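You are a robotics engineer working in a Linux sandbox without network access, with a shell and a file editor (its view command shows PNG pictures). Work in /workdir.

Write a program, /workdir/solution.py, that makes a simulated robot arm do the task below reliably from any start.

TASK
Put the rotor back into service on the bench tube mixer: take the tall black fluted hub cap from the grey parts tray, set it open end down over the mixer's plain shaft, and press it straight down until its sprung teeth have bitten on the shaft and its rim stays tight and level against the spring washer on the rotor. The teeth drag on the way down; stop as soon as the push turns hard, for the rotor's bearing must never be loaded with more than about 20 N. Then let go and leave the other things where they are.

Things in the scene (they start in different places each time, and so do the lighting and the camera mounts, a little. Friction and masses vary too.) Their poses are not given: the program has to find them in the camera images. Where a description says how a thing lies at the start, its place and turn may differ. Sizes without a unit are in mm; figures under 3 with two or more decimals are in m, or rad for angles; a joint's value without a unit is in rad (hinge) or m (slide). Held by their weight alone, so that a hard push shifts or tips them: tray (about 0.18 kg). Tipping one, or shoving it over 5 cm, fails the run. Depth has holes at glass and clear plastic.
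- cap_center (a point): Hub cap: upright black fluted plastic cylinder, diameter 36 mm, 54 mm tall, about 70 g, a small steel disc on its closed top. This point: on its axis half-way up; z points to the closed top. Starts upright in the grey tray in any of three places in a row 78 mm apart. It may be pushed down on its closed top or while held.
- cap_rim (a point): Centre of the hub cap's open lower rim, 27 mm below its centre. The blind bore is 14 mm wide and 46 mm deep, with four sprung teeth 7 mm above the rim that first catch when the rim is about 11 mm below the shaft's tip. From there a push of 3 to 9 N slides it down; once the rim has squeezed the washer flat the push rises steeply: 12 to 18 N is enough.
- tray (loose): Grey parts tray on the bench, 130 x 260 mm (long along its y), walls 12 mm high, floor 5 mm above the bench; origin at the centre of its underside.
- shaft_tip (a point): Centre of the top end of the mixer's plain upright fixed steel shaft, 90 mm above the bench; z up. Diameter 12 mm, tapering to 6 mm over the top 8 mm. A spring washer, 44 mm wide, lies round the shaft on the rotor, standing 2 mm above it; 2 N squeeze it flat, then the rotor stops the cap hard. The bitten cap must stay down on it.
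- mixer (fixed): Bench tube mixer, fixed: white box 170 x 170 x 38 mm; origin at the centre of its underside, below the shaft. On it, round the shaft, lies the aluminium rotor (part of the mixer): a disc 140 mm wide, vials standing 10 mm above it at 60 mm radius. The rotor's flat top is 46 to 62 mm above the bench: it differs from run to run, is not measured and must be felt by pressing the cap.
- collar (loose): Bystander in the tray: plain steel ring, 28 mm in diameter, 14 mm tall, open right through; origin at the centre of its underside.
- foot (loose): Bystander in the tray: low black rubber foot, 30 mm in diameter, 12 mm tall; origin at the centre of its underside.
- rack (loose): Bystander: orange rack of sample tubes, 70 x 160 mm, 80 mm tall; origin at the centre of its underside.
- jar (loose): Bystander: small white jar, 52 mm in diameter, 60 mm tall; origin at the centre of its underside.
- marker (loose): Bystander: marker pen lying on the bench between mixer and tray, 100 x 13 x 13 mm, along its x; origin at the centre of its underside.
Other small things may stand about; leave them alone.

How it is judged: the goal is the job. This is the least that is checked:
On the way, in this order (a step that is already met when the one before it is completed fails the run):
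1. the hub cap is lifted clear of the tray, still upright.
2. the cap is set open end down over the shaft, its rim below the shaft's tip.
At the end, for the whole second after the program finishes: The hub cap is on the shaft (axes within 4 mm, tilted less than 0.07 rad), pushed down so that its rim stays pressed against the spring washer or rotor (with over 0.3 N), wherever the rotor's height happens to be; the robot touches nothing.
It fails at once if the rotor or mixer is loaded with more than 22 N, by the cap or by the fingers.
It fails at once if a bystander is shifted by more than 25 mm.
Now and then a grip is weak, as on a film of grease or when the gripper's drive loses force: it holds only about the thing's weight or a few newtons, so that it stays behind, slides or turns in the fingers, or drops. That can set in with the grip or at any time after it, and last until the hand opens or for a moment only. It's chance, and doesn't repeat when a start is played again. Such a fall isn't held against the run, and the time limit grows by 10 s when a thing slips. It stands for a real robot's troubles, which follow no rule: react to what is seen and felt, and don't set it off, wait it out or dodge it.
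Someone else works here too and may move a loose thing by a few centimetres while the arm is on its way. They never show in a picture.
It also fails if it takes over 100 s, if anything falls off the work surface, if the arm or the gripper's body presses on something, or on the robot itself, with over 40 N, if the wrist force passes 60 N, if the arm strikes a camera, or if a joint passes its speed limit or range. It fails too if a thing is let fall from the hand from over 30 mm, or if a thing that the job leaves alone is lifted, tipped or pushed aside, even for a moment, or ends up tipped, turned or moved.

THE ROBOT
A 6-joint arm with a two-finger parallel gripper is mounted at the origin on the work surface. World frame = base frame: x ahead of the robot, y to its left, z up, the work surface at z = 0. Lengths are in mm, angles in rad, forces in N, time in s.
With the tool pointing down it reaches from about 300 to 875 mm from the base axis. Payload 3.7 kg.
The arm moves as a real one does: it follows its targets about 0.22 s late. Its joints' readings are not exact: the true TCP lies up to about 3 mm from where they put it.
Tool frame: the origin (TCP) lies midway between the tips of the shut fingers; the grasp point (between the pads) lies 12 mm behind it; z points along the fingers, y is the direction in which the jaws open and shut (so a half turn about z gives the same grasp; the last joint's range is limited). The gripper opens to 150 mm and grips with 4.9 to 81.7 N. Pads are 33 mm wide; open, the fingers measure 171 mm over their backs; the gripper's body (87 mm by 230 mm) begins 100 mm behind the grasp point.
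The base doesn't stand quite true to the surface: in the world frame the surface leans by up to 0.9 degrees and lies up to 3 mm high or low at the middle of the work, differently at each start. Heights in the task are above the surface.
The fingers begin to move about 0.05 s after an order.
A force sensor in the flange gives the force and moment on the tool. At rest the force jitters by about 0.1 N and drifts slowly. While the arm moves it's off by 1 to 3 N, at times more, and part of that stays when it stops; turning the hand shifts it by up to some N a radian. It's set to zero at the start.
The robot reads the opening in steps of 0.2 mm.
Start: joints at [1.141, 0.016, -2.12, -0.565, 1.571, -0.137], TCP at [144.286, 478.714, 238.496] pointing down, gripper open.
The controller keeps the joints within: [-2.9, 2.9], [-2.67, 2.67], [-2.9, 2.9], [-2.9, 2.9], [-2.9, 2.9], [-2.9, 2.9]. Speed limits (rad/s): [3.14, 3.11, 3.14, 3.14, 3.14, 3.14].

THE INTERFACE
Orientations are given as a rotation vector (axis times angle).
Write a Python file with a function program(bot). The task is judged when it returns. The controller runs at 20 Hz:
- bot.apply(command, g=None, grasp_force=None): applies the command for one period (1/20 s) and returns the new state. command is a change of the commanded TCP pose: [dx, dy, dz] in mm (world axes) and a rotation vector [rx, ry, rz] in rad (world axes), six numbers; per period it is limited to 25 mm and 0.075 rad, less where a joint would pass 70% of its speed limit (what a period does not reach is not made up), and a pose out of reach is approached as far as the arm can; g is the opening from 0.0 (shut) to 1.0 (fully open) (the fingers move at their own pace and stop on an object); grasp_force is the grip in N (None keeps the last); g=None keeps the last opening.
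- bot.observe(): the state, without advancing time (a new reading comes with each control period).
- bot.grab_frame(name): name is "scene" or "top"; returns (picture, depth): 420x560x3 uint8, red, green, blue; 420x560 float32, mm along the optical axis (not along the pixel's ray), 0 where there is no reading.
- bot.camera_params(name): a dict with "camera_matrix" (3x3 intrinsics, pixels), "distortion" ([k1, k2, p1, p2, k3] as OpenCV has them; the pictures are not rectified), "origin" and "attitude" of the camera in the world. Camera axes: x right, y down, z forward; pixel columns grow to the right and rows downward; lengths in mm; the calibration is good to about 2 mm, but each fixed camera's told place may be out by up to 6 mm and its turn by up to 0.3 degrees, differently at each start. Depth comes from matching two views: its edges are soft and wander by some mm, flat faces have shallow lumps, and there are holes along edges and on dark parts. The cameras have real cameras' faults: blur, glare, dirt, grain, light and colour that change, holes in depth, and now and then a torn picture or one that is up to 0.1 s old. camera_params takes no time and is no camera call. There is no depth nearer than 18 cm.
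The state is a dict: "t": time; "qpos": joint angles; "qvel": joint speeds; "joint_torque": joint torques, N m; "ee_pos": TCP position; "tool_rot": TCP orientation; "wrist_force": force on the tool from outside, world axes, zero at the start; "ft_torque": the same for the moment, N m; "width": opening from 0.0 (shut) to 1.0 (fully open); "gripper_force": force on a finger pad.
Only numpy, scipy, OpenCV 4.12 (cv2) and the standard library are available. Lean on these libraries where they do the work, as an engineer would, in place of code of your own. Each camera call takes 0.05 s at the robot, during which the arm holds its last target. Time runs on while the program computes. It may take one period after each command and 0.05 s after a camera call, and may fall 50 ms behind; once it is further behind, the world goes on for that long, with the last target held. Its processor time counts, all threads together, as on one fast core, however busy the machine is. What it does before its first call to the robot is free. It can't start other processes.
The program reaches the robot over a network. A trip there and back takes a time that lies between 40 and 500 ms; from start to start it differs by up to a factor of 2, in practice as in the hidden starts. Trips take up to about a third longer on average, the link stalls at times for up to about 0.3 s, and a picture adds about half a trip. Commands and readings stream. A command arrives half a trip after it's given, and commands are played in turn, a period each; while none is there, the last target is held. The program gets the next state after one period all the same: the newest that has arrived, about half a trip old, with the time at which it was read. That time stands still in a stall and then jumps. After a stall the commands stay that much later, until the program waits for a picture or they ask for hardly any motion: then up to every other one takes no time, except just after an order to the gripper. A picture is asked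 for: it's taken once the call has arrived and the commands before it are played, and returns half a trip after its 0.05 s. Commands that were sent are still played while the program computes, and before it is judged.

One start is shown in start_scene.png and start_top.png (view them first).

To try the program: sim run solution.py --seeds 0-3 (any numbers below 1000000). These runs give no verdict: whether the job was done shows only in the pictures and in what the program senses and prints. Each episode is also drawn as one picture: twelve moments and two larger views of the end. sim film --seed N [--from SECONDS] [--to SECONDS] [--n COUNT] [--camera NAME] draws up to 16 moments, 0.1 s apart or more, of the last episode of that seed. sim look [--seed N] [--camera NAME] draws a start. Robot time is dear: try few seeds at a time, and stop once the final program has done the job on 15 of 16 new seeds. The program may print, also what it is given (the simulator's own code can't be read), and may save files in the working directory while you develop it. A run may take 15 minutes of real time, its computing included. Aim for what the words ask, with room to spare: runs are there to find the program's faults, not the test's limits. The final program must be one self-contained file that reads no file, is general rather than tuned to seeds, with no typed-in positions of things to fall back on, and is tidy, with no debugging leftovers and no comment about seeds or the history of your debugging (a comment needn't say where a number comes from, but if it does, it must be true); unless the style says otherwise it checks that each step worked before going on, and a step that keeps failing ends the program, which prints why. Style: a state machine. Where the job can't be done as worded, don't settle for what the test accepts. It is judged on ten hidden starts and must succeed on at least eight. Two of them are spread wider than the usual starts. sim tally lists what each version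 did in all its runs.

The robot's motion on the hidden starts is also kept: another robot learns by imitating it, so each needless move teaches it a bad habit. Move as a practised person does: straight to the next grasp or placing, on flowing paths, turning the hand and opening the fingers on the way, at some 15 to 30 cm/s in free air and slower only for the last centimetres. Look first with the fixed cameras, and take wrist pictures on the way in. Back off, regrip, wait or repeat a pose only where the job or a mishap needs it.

View /workdir/start_scene.png

View /workdir/start_top.png

```bash
cd /workdir; ls -la; sim --help; sim run --help; nproc; python3 -c "import cv2,scipy,numpy;print(cv2.__version__,scipy.__version__,numpy.__version__)"; python3 -c "import matplotlib"
```

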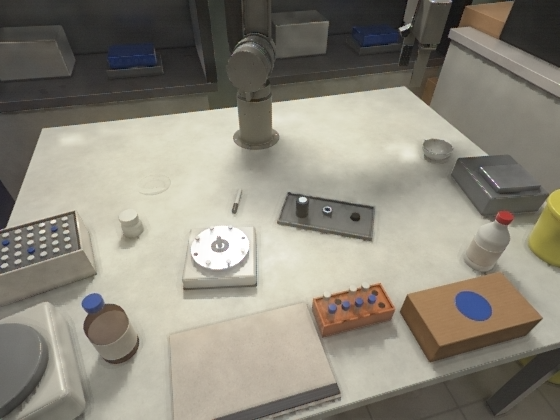

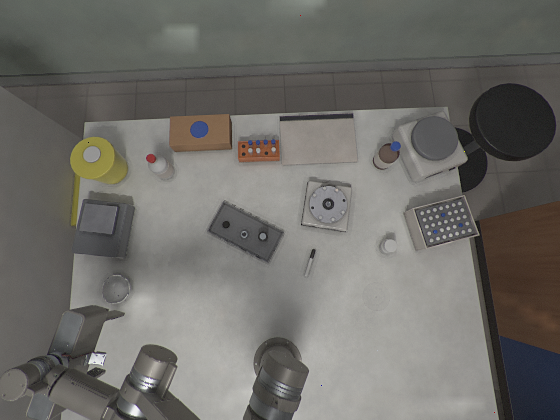

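```text
total 608
drwxr-xr-x  3 agent agent   4096 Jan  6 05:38 .
drwxr-xr-x 23 root  root    4096 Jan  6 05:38 ..
drwxr-xr-x  2 agent agent   4096 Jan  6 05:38 pics
-rw-r--r--  1 agent agent 288428 Jan  1  1970 start_scene.png
-rw-r--r--  1 agent agent 315666 Jan  1  1970 start_top.png
usage: sim [-h] {run,look,film,tally} ...

positional arguments:
  {run,look,film,tally}

options:
  -h, --help            show this help message and exit
usage: sim run [-h] [--seeds SEEDS] [--film] program

positional arguments:
  program

options:
  -h, --help     show this help message and exit
  --seeds SEEDS
  --film
4
4.12.0 1.16.1 2.3.5
Traceback (most recent call last):
  File "<string>", line 1, in <module>
    import matplotlib
ModuleNotFoundError: No module named 'matplotlib'
```

```bash
cd /workdir; ls pics; sim look --help; sim film --help; mkdir -p data; cat > grab.py <<'E'
import numpy as np, pickle, time, os
def program(bot):
    d={'s':bot.observe()}
    for n in ('scene','top'):
        d[n]=dict(p=bot.camera_params(n),f=[])
    for i in range(3):
        for n in ('scene','top'):
            d[n]['f'].append(bot.grab_frame(n)); print(bot.observe()['t'])
    print(d['s'],d['scene']['p'],d['top']['p'])
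    pickle.dump(d,open('data/g_%d.pkl'%int(abs(d['top']['p']['origin'][0])*1000),'wb'))
E
time sim run grab.py --seeds 0-5; ls -ltr data pics
```

```text
usage: sim look [-h] [--seed SEED] [--camera CAMERA]

options:
  -h, --help       show this help message and exit
  --seed SEED
  --camera CAMERA
usage: sim film [-h] [--seed SEED] [--from START] [--to STOP] [--n N]
                [--camera CAMERA]

options:
  -h, --help       show this help message and exit
  --seed SEED
  --from START
  --to STOP
  --n N
  --camera CAMERA
seed 0: ran (4.09 s)
  peaks (forces smoothed over 0.04 s; joint_speed as a share of its limit): {'wrist_N': 0.03, 'joint_speed': 0.0}
  printed:
    0.3333
    0.7917
    1.2583
    1.725
    2.1833
    2.6583
    {'t': 0.0, 'qpos': array([ 1.14119059,  0.0163998 , -2.12044673, -0.5642752 ,  1.57080244,
           -0.13682608]), 'qvel': array([ 3.75563124e-04, -2.56658225e-04, -9.95164444e-04,  5.15674466e-05,
           -6.85242602e-04,  3.33226704e-05]), 'joint_torque': array([ 5.29784073e-03, -1.72447629e+01,  1.67137962e+01, -4.79420014e+00,
           -1.56353352e-02,  1.76550116e-02]), 'ee_pos': array([144.06394124, 478.21996854, 237.77279495]), 'tool_rot': array([ 2.52103515e+00,  1.87313809e+00, -2.44788785e-03]), 'wrist_force': array([0., 0., 0.]), 'ft_torque': array([-8.38386177e-05, -1.17963614e-03,  7.13574167e-04]), 'gripper_force': 0.0, 'width': 1.0000133333333334} {'camera_matrix': array([[358.05  ,   0.    , 282.2125],
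           [  0.    , 358.05  , 221.6625],
           [  0.    ,   0.    ,   1.    ]]), 'distortion': array([0.0384, 0.    , 0.    , 0.    , 0.    ]), 'origin': array([1144.34794485, -248.2521561 ,  740.50549346]), 'attitude': array([-2.00751508, -1.43965489,  0.55078736])} {'camera_matrix': array([[320.88875,   0.     , 280.62   ],
           [  0.     , 320.94125, 202.71   ],
           [  0.     ,   0.     ,   1.     ]]), 'distortion': array([-3.283e-02,  3.659e-02, -2.300e-04,  3.000e-05, -1.260e-02]), 'origin': array([ 318.18210138,  -61.43128867, 1195.79104636]), 'attitude': array([-2.06987128,  2.12258603, -0.23342564])}
seed 1: ran (3.82 s)
  peaks (forces smoothed over 0.04 s; joint_speed as a share of its limit): {'wrist_N': 0.04, 'joint_speed': 0.0}
  printed:
    0.2917
    0.7083
    1.125
    1.55
    1.975
    2.4
    {'t': 0.0, 'qpos': array([ 1.14120687,  0.01622009, -2.12046927, -0.5642842 ,  1.57080917,
           -0.13679413]), 'qvel': array([-0.00035182, -0.00237503, -0.00078596, -0.00041838,  0.00068678,
            0.00035285]), 'joint_torque': array([ -0.17793683, -20.79359671,  16.85848866,  -4.80797367,
             0.0227544 ,   0.04083912]), 'ee_pos': array([144.05400971, 478.22210413, 237.85262233]), 'tool_rot': array([ 2.52111888e+00,  1.87316964e+00, -2.22426214e-03]), 'wrist_force': array([0., 0., 0.]), 'ft_torque': array([0.01367265, 0.00911458, 0.00515201]), 'gripper_force': 0.0, 'width': 1.0000133333333334} {'camera_matrix': array([[358.05  ,   0.    , 282.2125],
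           [  0.    , 358.05  , 221.6625],
           [  0.    ,   0.    ,   1.    ]]), 'distortion': array([0.0384, 0.    , 0.    , 0.    , 0.    ]), 'origin': array([1155.60268262, -262.90368962,  694.12681613]), 'attitude': array([-2.00407325, -1.36814123,  0.56872716])} {'camera_matrix': array([[320.88875,   0.     , 280.62   ],
           [  0.     , 320.94125, 202.71   ],
           [  0.     ,   0.     ,   1.     ]]), 'distortion': array([-3.283e-02,  3.659e-02, -2.300e-04,  3.000e-05, -1.260e-02]), 'origin': array([ 315.47342111,  -39.87520781, 1217.35426957]), 'attitude': array([-2.05864804,  2.14136973, -0.23284528])}
seed 2: ran (4.02 s)
  peaks (forces smoothed over 0.04 s; joint_speed as a share of its limit): {'wrist_N': 0.02, 'joint_speed': 0.0}
  printed:
    0.3167
    0.775
    1.2333
    1.6833
    2.1333
    2.5833
    {'t': 0.0, 'qpos': array([ 1.14121774,  0.0161746 , -2.12045448, -0.56427604,  1.57079207,
           -0.13678432]), 'qvel': array([-0.00037999, -0.00270556,  0.00075665,  0.00089983,  0.00097018,
           -0.00051397]), 'joint_torque': array([ 5.17066940e-02, -2.11481942e+01,  1.66862363e+01, -4.79158276e+00,
           -9.18613301e-03, -3.15357299e-02]), 'ee_pos': array([144.05565313, 478.22724603, 237.88061592]), 'tool_rot': array([ 2.52112601e+00,  1.87317705e+00, -2.13959515e-03]), 'wrist_force': array([0., 0., 0.]), 'ft_torque': array([-0.00020989,  0.00198634,  0.00149788]), 'gripper_force': 0.0, 'width': 1.0000133333333334} {'camera_matrix': array([[358.05  ,   0.    , 282.2125],
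           [  0.    , 358.05  , 221.6625],
           [  0.    ,   0.    ,   1.    ]]), 'distortion': array([0.0384, 0.    , 0.    , 0.    , 0.    ]), 'origin': array([1161.54206491, -243.44930163,  724.35047186]), 'attitude': array([-2.00633634, -1.44867416,  0.57575626])} {'camera_matrix': array([[320.88875,   0.     , 280.62   ],
           [  0.     , 320.94125, 202.71   ],
           [  0.     ,   0.     ,   1.     ]]), 'distortion': array([-3.283e-02,  3.659e-02, -2.300e-04,  3.000e-05, -1.260e-02]), 'origin': array([ 308.57936929,  -36.60505404, 1218.37841588]), 'attitude': array([-1.99495535,  2.19560152, -0.25227214])}
seed 3: ran (3.73 s)
  peaks (forces smoothed over 0.04 s; joint_speed as a share of its limit): {'wrist_N': 0.03, 'joint_speed': 0.0}
  printed:
    0.2833
    0.6917
    1.1
    1.5
    1.9083
    2.3083
    {'t': 0.0, 'qpos': array([ 1.14120107,  0.01617343, -2.12046686, -0.56427813,  1.57081451,
           -0.13680037]), 'qvel': array([-0.00068403, -0.00197549, -0.00028933,  0.00169751, -0.00028988,
           -0.00077122]), 'joint_torque': array([ 2.47546056e-01, -2.12038690e+01,  1.66795454e+01, -4.74204274e+00,
            3.05515780e-02, -6.03794723e-03]), 'ee_pos': array([144.05590887, 478.22290419, 237.87559396]), 'tool_rot': array([ 2.52113888e+00,  1.87318535e+00, -2.16914482e-03]), 'wrist_force': array([0., 0., 0.]), 'ft_torque': array([-0.01076372,  0.00168589,  0.00820546]), 'gripper_force': 0.0, 'width': 1.0000133333333334} {'camera_matrix': array([[358.05  ,   0.    , 282.2125],
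           [  0.    , 358.05  , 221.6625],
           [  0.    ,   0.    ,   1.    ]]), 'distortion': array([0.0384, 0.    , 0.    , 0.    , 0.    ]), 'origin': array([1151.82619542, -254.4941474 ,  732.18382384]), 'attitude': array([-2.01994864, -1.44141258,  0.55385672])} {'camera_matrix': array([[320.88875,   0.     , 280.62   ],
           [  0.     , 320.94125, 202.71   ],
           [  0.     ,   0.     ,   1.     ]]), 'distortion': array([-3.283e-02,  3.659e-02, -2.300e-04,  3.000e-05, -1.260e-02]), 'origin': array([ 306.70242622,  -45.97417098, 1214.27903537]), 'attitude': array([-2.19651949,  2.00763482, -0.22525297])}
seed 4: ran (4.21 s)
  peaks (forces smoothed over 0.04 s; joint_speed as a share of its limit): {'wrist_N': 0.03, 'joint_speed': 0.0}
  printed:
    0.3417
    0.825
    1.3083
    1.7917
    2.2833
    2.7667
    {'t': 0.0, 'qpos': array([ 1.14120833,  0.01622014, -2.12046488, -0.56426439,  1.57080991,
           -0.13680133]), 'qvel': array([ 4.81299096e-05, -2.54740875e-03,  1.36817079e-04, -1.29114937e-03,
           -2.80865631e-04,  5.79940458e-04]), 'joint_torque': array([ -0.12621687, -20.86316784,  16.82657344,  -4.79790848,
            -0.05540695,  -0.02403035]), 'ee_pos': array([144.05166622, 478.21920888, 237.85053145]), 'tool_rot': array([ 2.52110530e+00,  1.87317649e+00, -2.24613523e-03]), 'wrist_force': array([0., 0., 0.]), 'ft_torque': array([ 0.0019094 , -0.00357121,  0.01671153]), 'gripper_force': 0.0, 'width': 1.0000133333333334} {'camera_matrix': array([[358.05  ,   0.    , 282.2125],
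           [  0.    , 358.05  , 221.6625],
           [  0.    ,   0.    ,   1.    ]]), 'distortion': array([0.0384, 0.    , 0.    , 0.    , 0.    ]), 'origin': array([1166.65324015, -224.34118597,  724.59336316]), 'attitude': array([-1.98840147, -1.41288432,  0.60337351])} {'camera_matrix': array([[320.88875,   0.     , 280.62   ],
           [  0.     , 320.94125, 202.71   ],
           [  0.     ,   0.     ,   1.     ]]), 'distortion': array([-3.283e-02,  3.659e-02, -2.300e-04,  3.000e-05, -1.260e-02]), 'origin': array([ 312.18227438,  -50.7476496 , 1222.94580432]), 'attitude': array([-2.18268253,  2.01075506, -0.23828186])}
seed 5: ran (4.03 s)
  peaks (forces smoothed over 0.04 s; joint_speed as a share of its limit): {'wrist_N': 0.03, 'joint_speed': 0.0}
  printed:
    0.325
    0.7833
    1.2333
    1.6917
    2.1417
    2.6
    {'t': 0.0, 'qpos': array([ 1.14120846,  0.01616494, -2.12046009, -0.56429612,  1.57081175,
           -0.13681658]), 'qvel': array([ 3.53663055e-04, -1.40366956e-03, -1.28279930e-03, -1.62036427e-03,
            4.64135261e-04, -3.82054457e-05]), 'joint_torque': array([-9.71256641e-03, -2.12863764e+01,  1.66227199e+01, -4.75241615e+00,
           -6.54088258e-02,  2.05307647e-02]), 'ee_pos': array([144.05654753, 478.2312506 , 237.886915  ]), 'tool_rot': array([ 2.52112770e+00,  1.87322324e+00, -2.12130257e-03]), 'wrist_force': array([0., 0., 0.]), 'ft_torque': array([-0.01608302, -0.00565658, -0.00137211]), 'gripper_force': 0.0, 'width': 1.0000133333333334} {'camera_matrix': array([[358.05  ,   0.    , 282.2125],
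           [  0.    , 358.05  , 221.6625],
           [  0.    ,   0.    ,   1.    ]]), 'distortion': array([0.0384, 0.    , 0.    , 0.    , 0.    ]), 'origin': array([1150.68095356, -263.59299172,  721.72535212]), 'attitude': array([-1.99432098, -1.43019741,  0.54095582])} {'camera_matrix': array([[320.88875,   0.     , 280.62   ],
           [  0.     , 320.94125, 202.71   ],
           [  0.     ,   0.     ,   1.     ]]), 'distortion': array([-3.283e-02,  3.659e-02, -2.300e-04,  3.000e-05, -1.260e-02]), 'origin': array([ 310.65384201,  -44.56193076, 1204.56686809]), 'attitude': array([-1.99086847,  2.20345044, -0.23330972])}
6 run
pics:
total 0

data:
total 57912
-rw-r--r-- 1 agent agent 9880427 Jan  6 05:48 g_306702.pkl
-rw-r--r-- 1 agent agent 9880427 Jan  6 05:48 g_315473.pkl
-rw-r--r-- 1 agent agent 9880427 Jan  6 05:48 g_308579.pkl
-rw-r--r-- 1 agent agent 9880427 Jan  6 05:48 g_318182.pkl
-rw-r--r-- 1 agent agent 9880427 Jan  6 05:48 g_310653.pkl
-rw-r--r-- 1 agent agent 9880427 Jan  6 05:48 g_312182.pkl

real	0m12.110s
user	0m0.026s
sys	0m0.000s
```

```bash
cd /workdir; i=0; for n in 318182 315473 308579 306702 312182 310653; do mv data/g_$n.pkl data/s$i.pkl; i=$((i+1)); done
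cat > dev.py <<'E'
import numpy as np, cv2, pickle
from scipy.spatial.transform import Rotation as Rot
class Cam:
    def __init__(s,p):
        s.K=p['camera_matrix'];s.D=p['distortion'];s.o=p['origin'];s.R=Rot.from_rotvec(p['attitude']).as_matrix()
        u,v=np.meshgrid(np.arange(560.),np.arange(420.))
        n=cv2.undistortPoints(np.stack([u,v],-1).reshape(-1,1,2),s.K,s.D).reshape(420,560,2)
        s.rays=np.dstack([n,np.ones((420,560))])@s.R.T
    def cloud(s,d): return s.o+s.rays*d[...,None]
    def proj(s,P):
        P=np.asarray(P,float)
        return cv2.projectPoints(((P.reshape(-1,3)-s.o)@s.R),np.zeros(3),np.zeros(3),s.K,s.D)[0].reshape(P.shape[:-1]+(2,))
def load(i): return pickle.load(open(f'data/s{i}.pkl','rb'))
E
cat > v1.py <<'E'
from dev import *
for n in ('scene','top'):
  rows=[]
  for i in range(3):
    d=load(i);c=Cam(d[n]['p']);im,dp=d[n]['f'][0]
    P=c.cloud(dp);u,v=c.proj([520,-60,30]).astype(int)
    h=cv2.applyColorMap(np.clip((P[...,2]+15)*2.2,0,255).astype(np.uint8),cv2.COLORMAP_TURBO);h[dp==0]=0
    w,hh=(130,80) if n=='scene' else (104,64)
    f=lambda a:cv2.resize(a[v-hh:v+hh,u-w:u+w],(910,560),interpolation=cv2.INTER_CUBIC)
    rows.append(np.hstack([f(im[...,::-1]),f(h)]))
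  cv2.imwrite(f'v_{n}.png',np.vstack(rows))
E
python3 v1.py
```

View /workdir/v_scene.png

View /workdir/v_top.png

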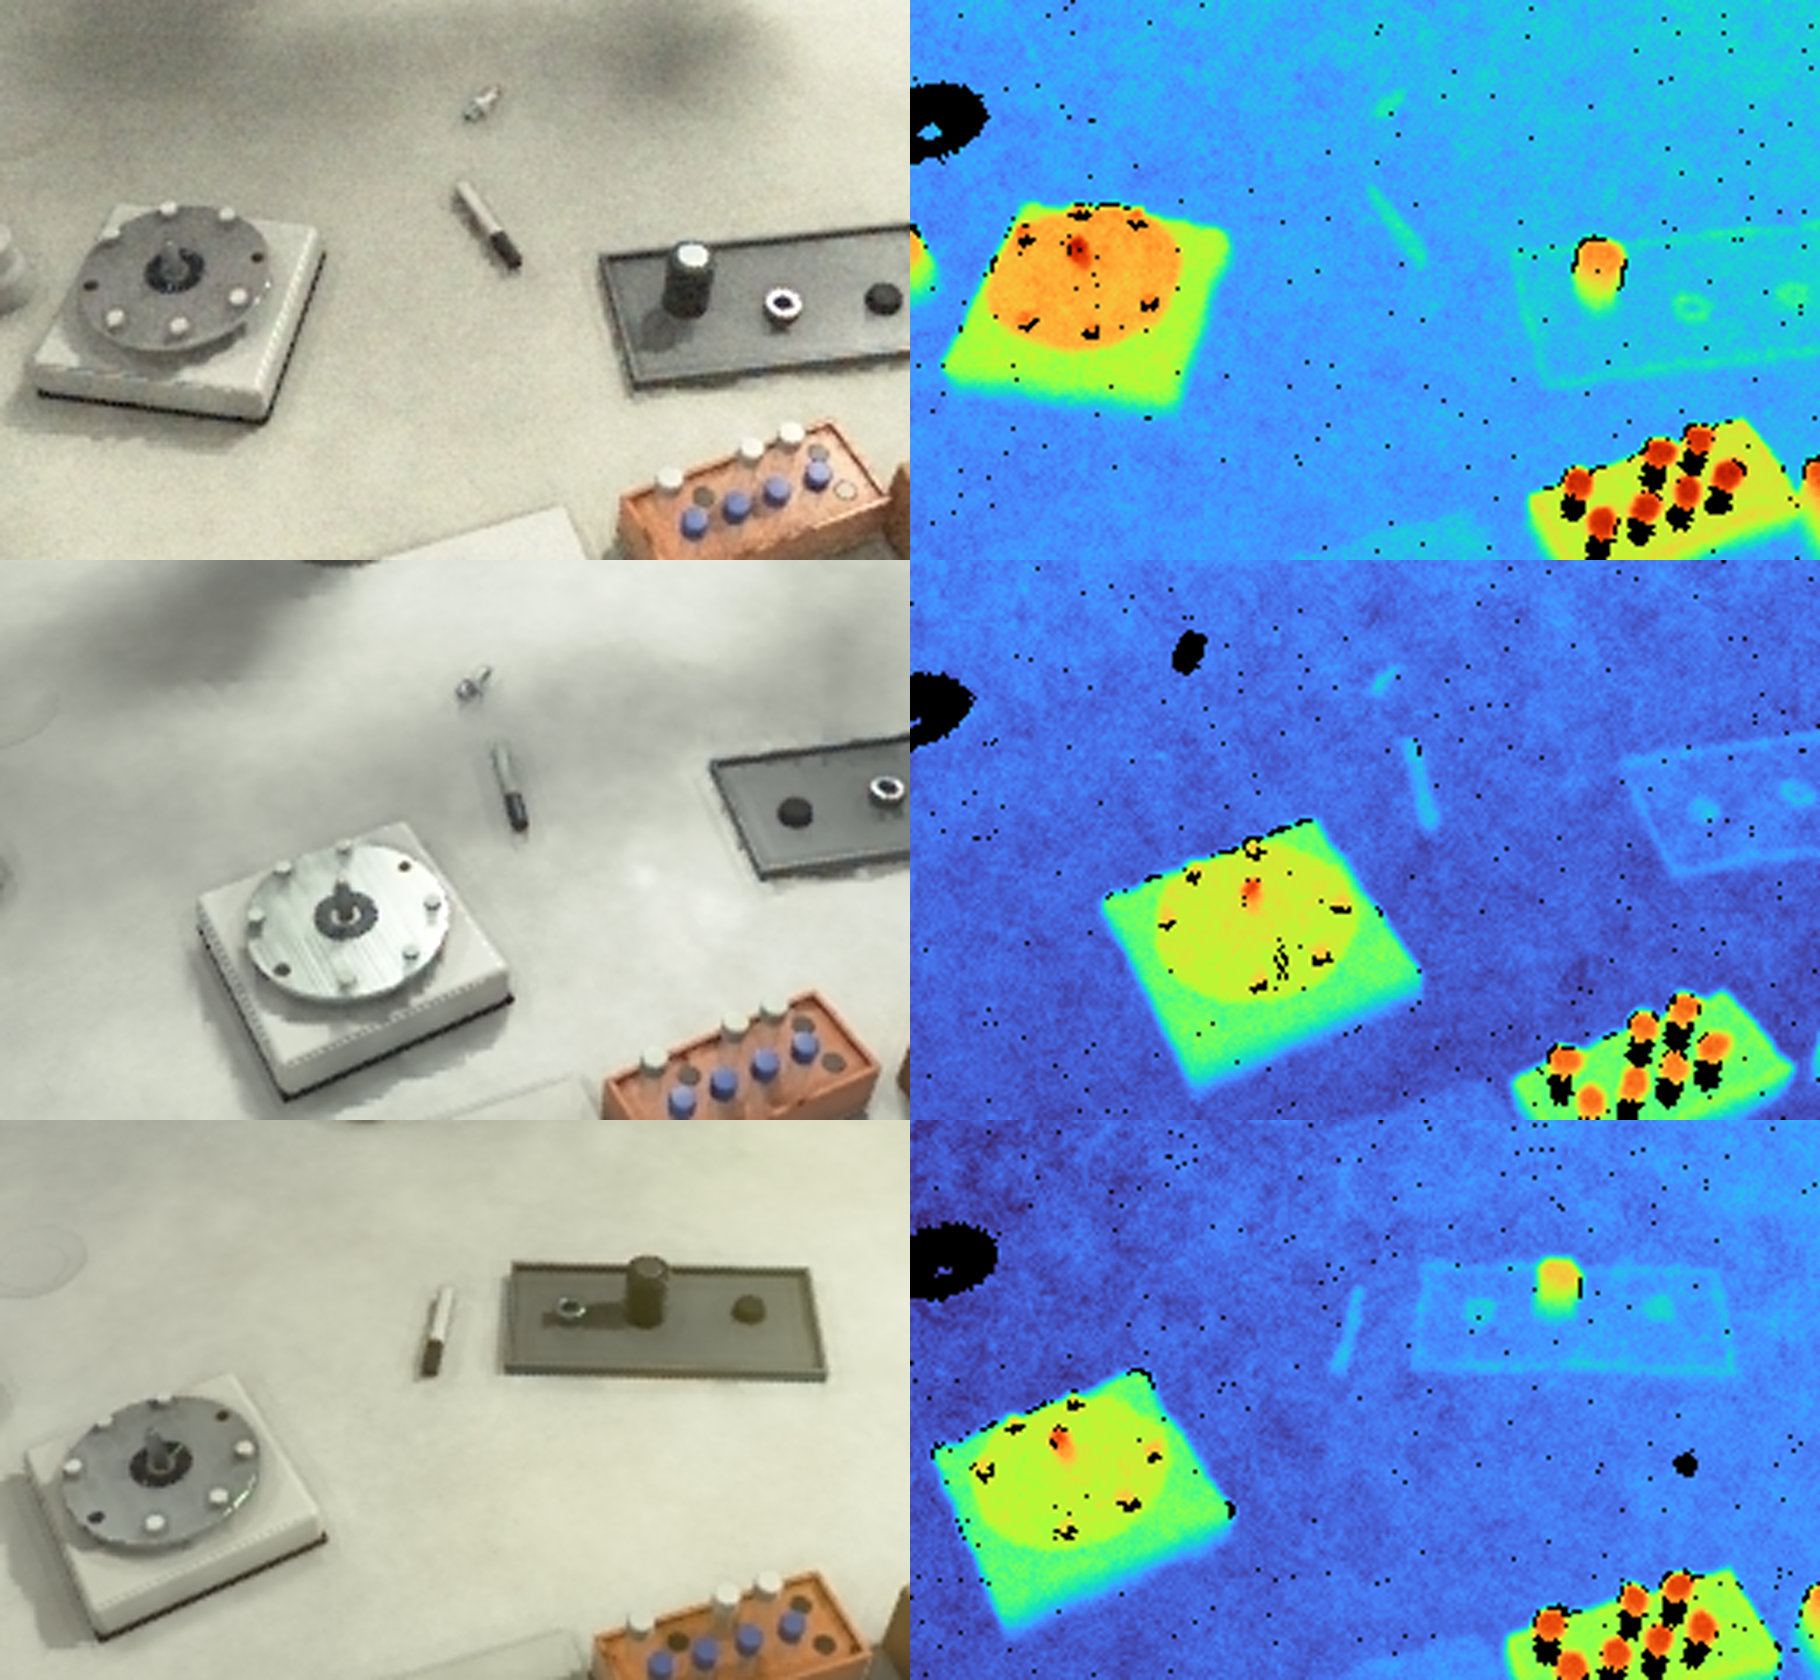

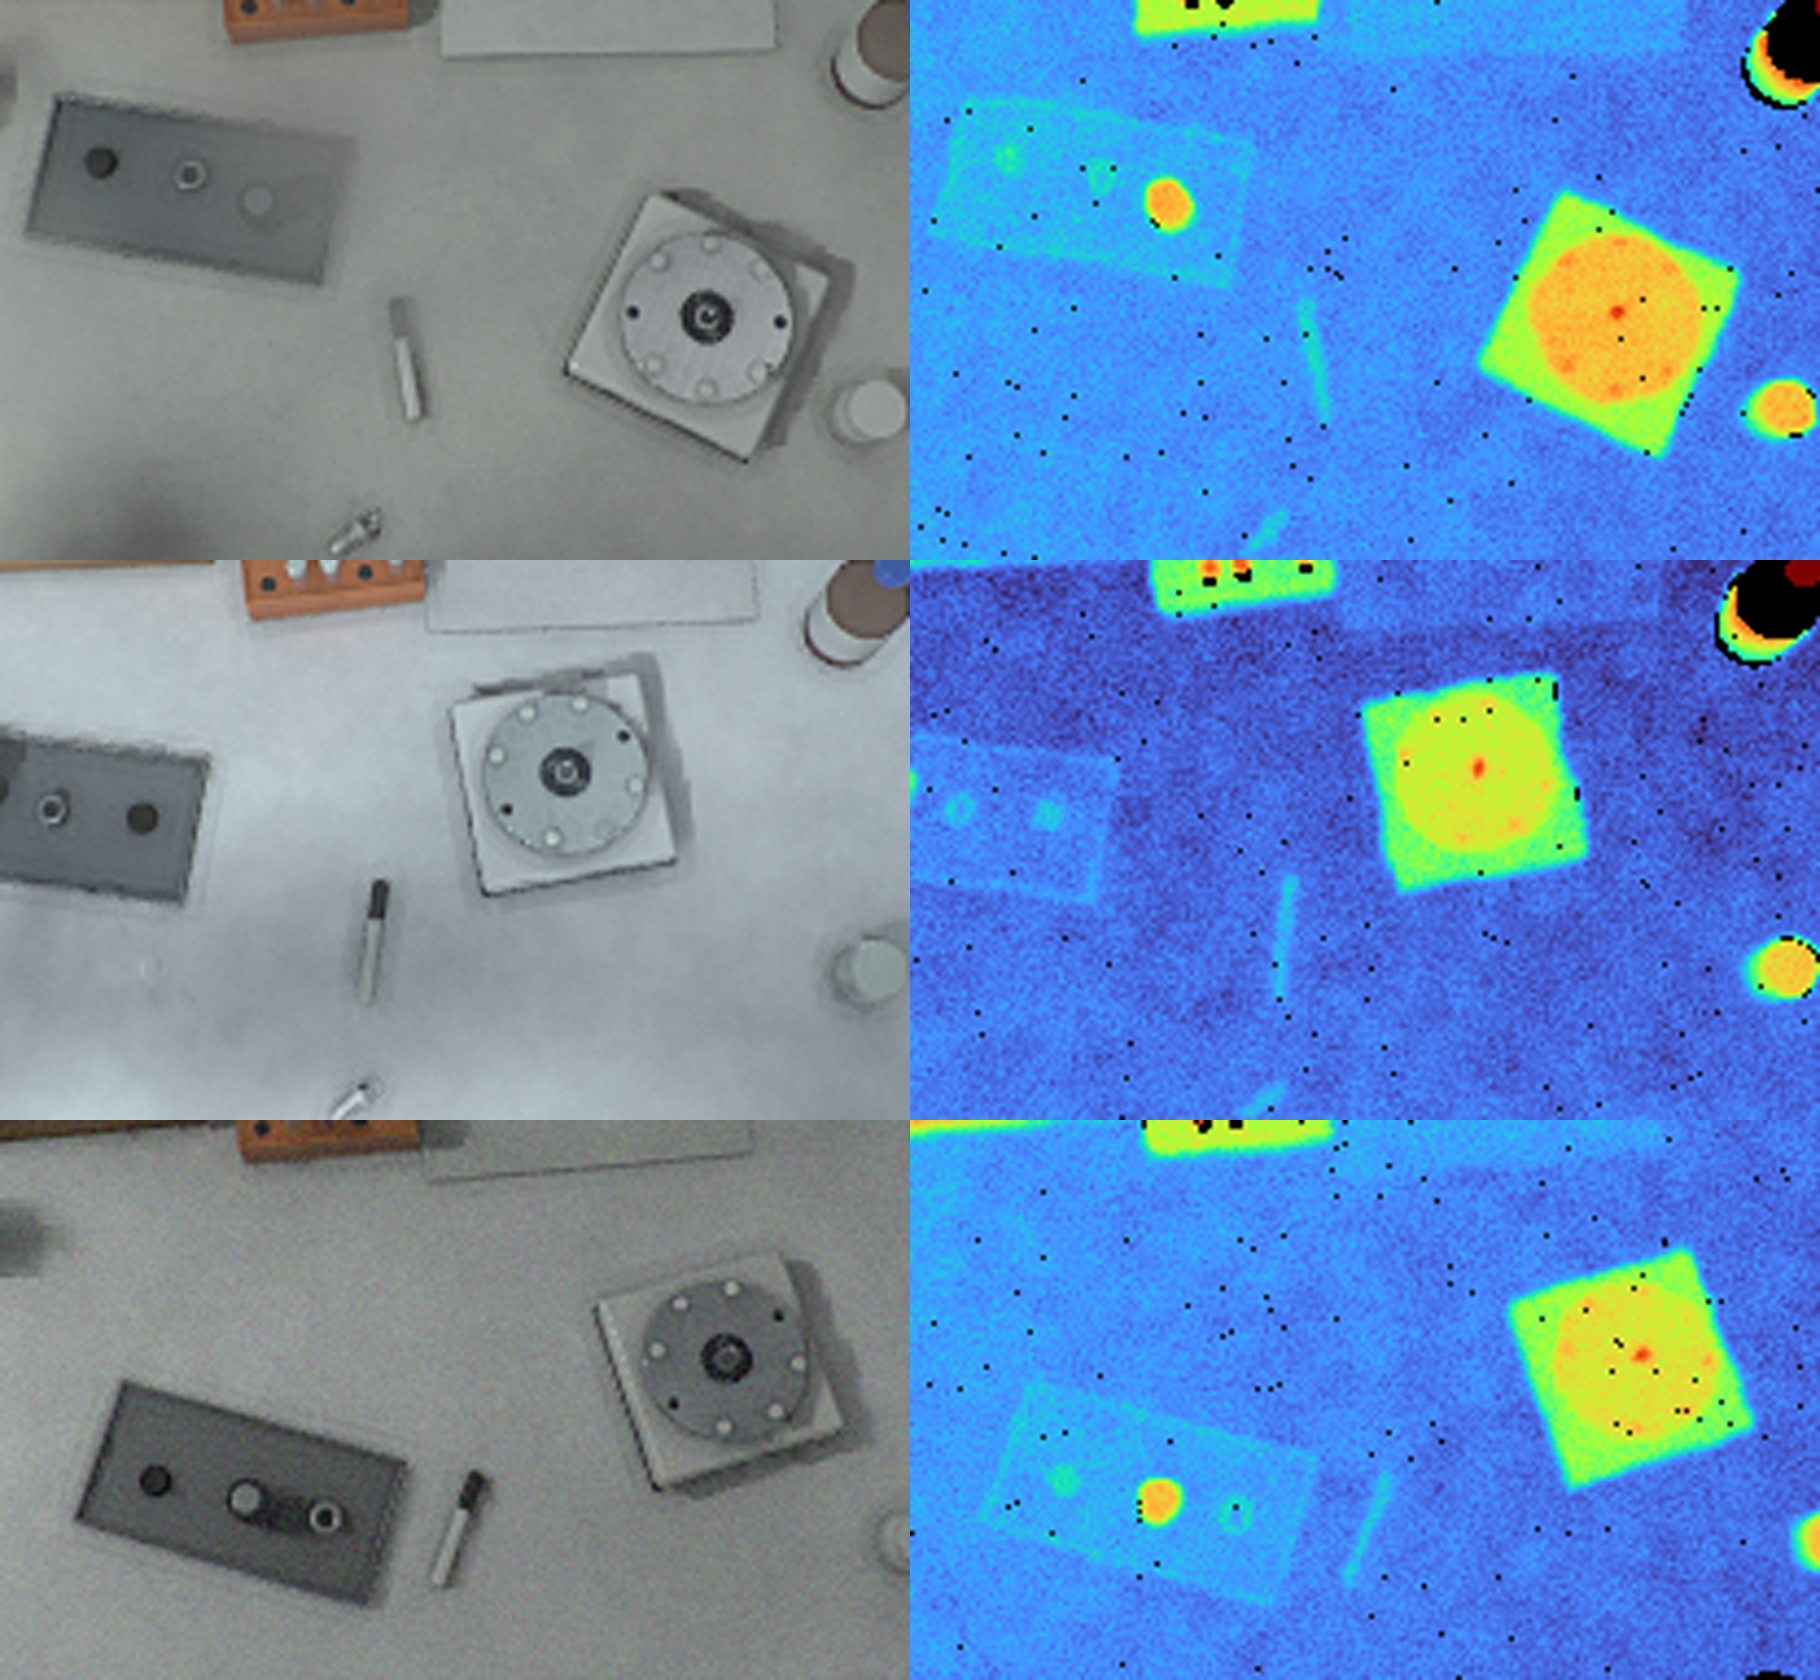

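```bash
cd /workdir; for s in 10 11 12 13 14 15 16 17 18 19 20 21; do sim look --seed $s --camera top; done; ls pics
```

```text
picture: /workdir/pics/look_1.png
picture: /workdir/pics/look_2.png
picture: /workdir/pics/look_3.png
picture: /workdir/pics/look_4.png
picture: /workdir/pics/look_5.png
picture: /workdir/pics/look_6.png
picture: /workdir/pics/look_7.png
picture: /workdir/pics/look_8.png
picture: /workdir/pics/look_9.png
picture: /workdir/pics/look_10.png
picture: /workdir/pics/look_11.png
picture: /workdir/pics/look_12.png
look_1.png
look_10.png
look_11.png
look_12.png
look_2.png
look_3.png
look_4.png
look_5.png
look_6.png
look_7.png
look_8.png
look_9.png
```

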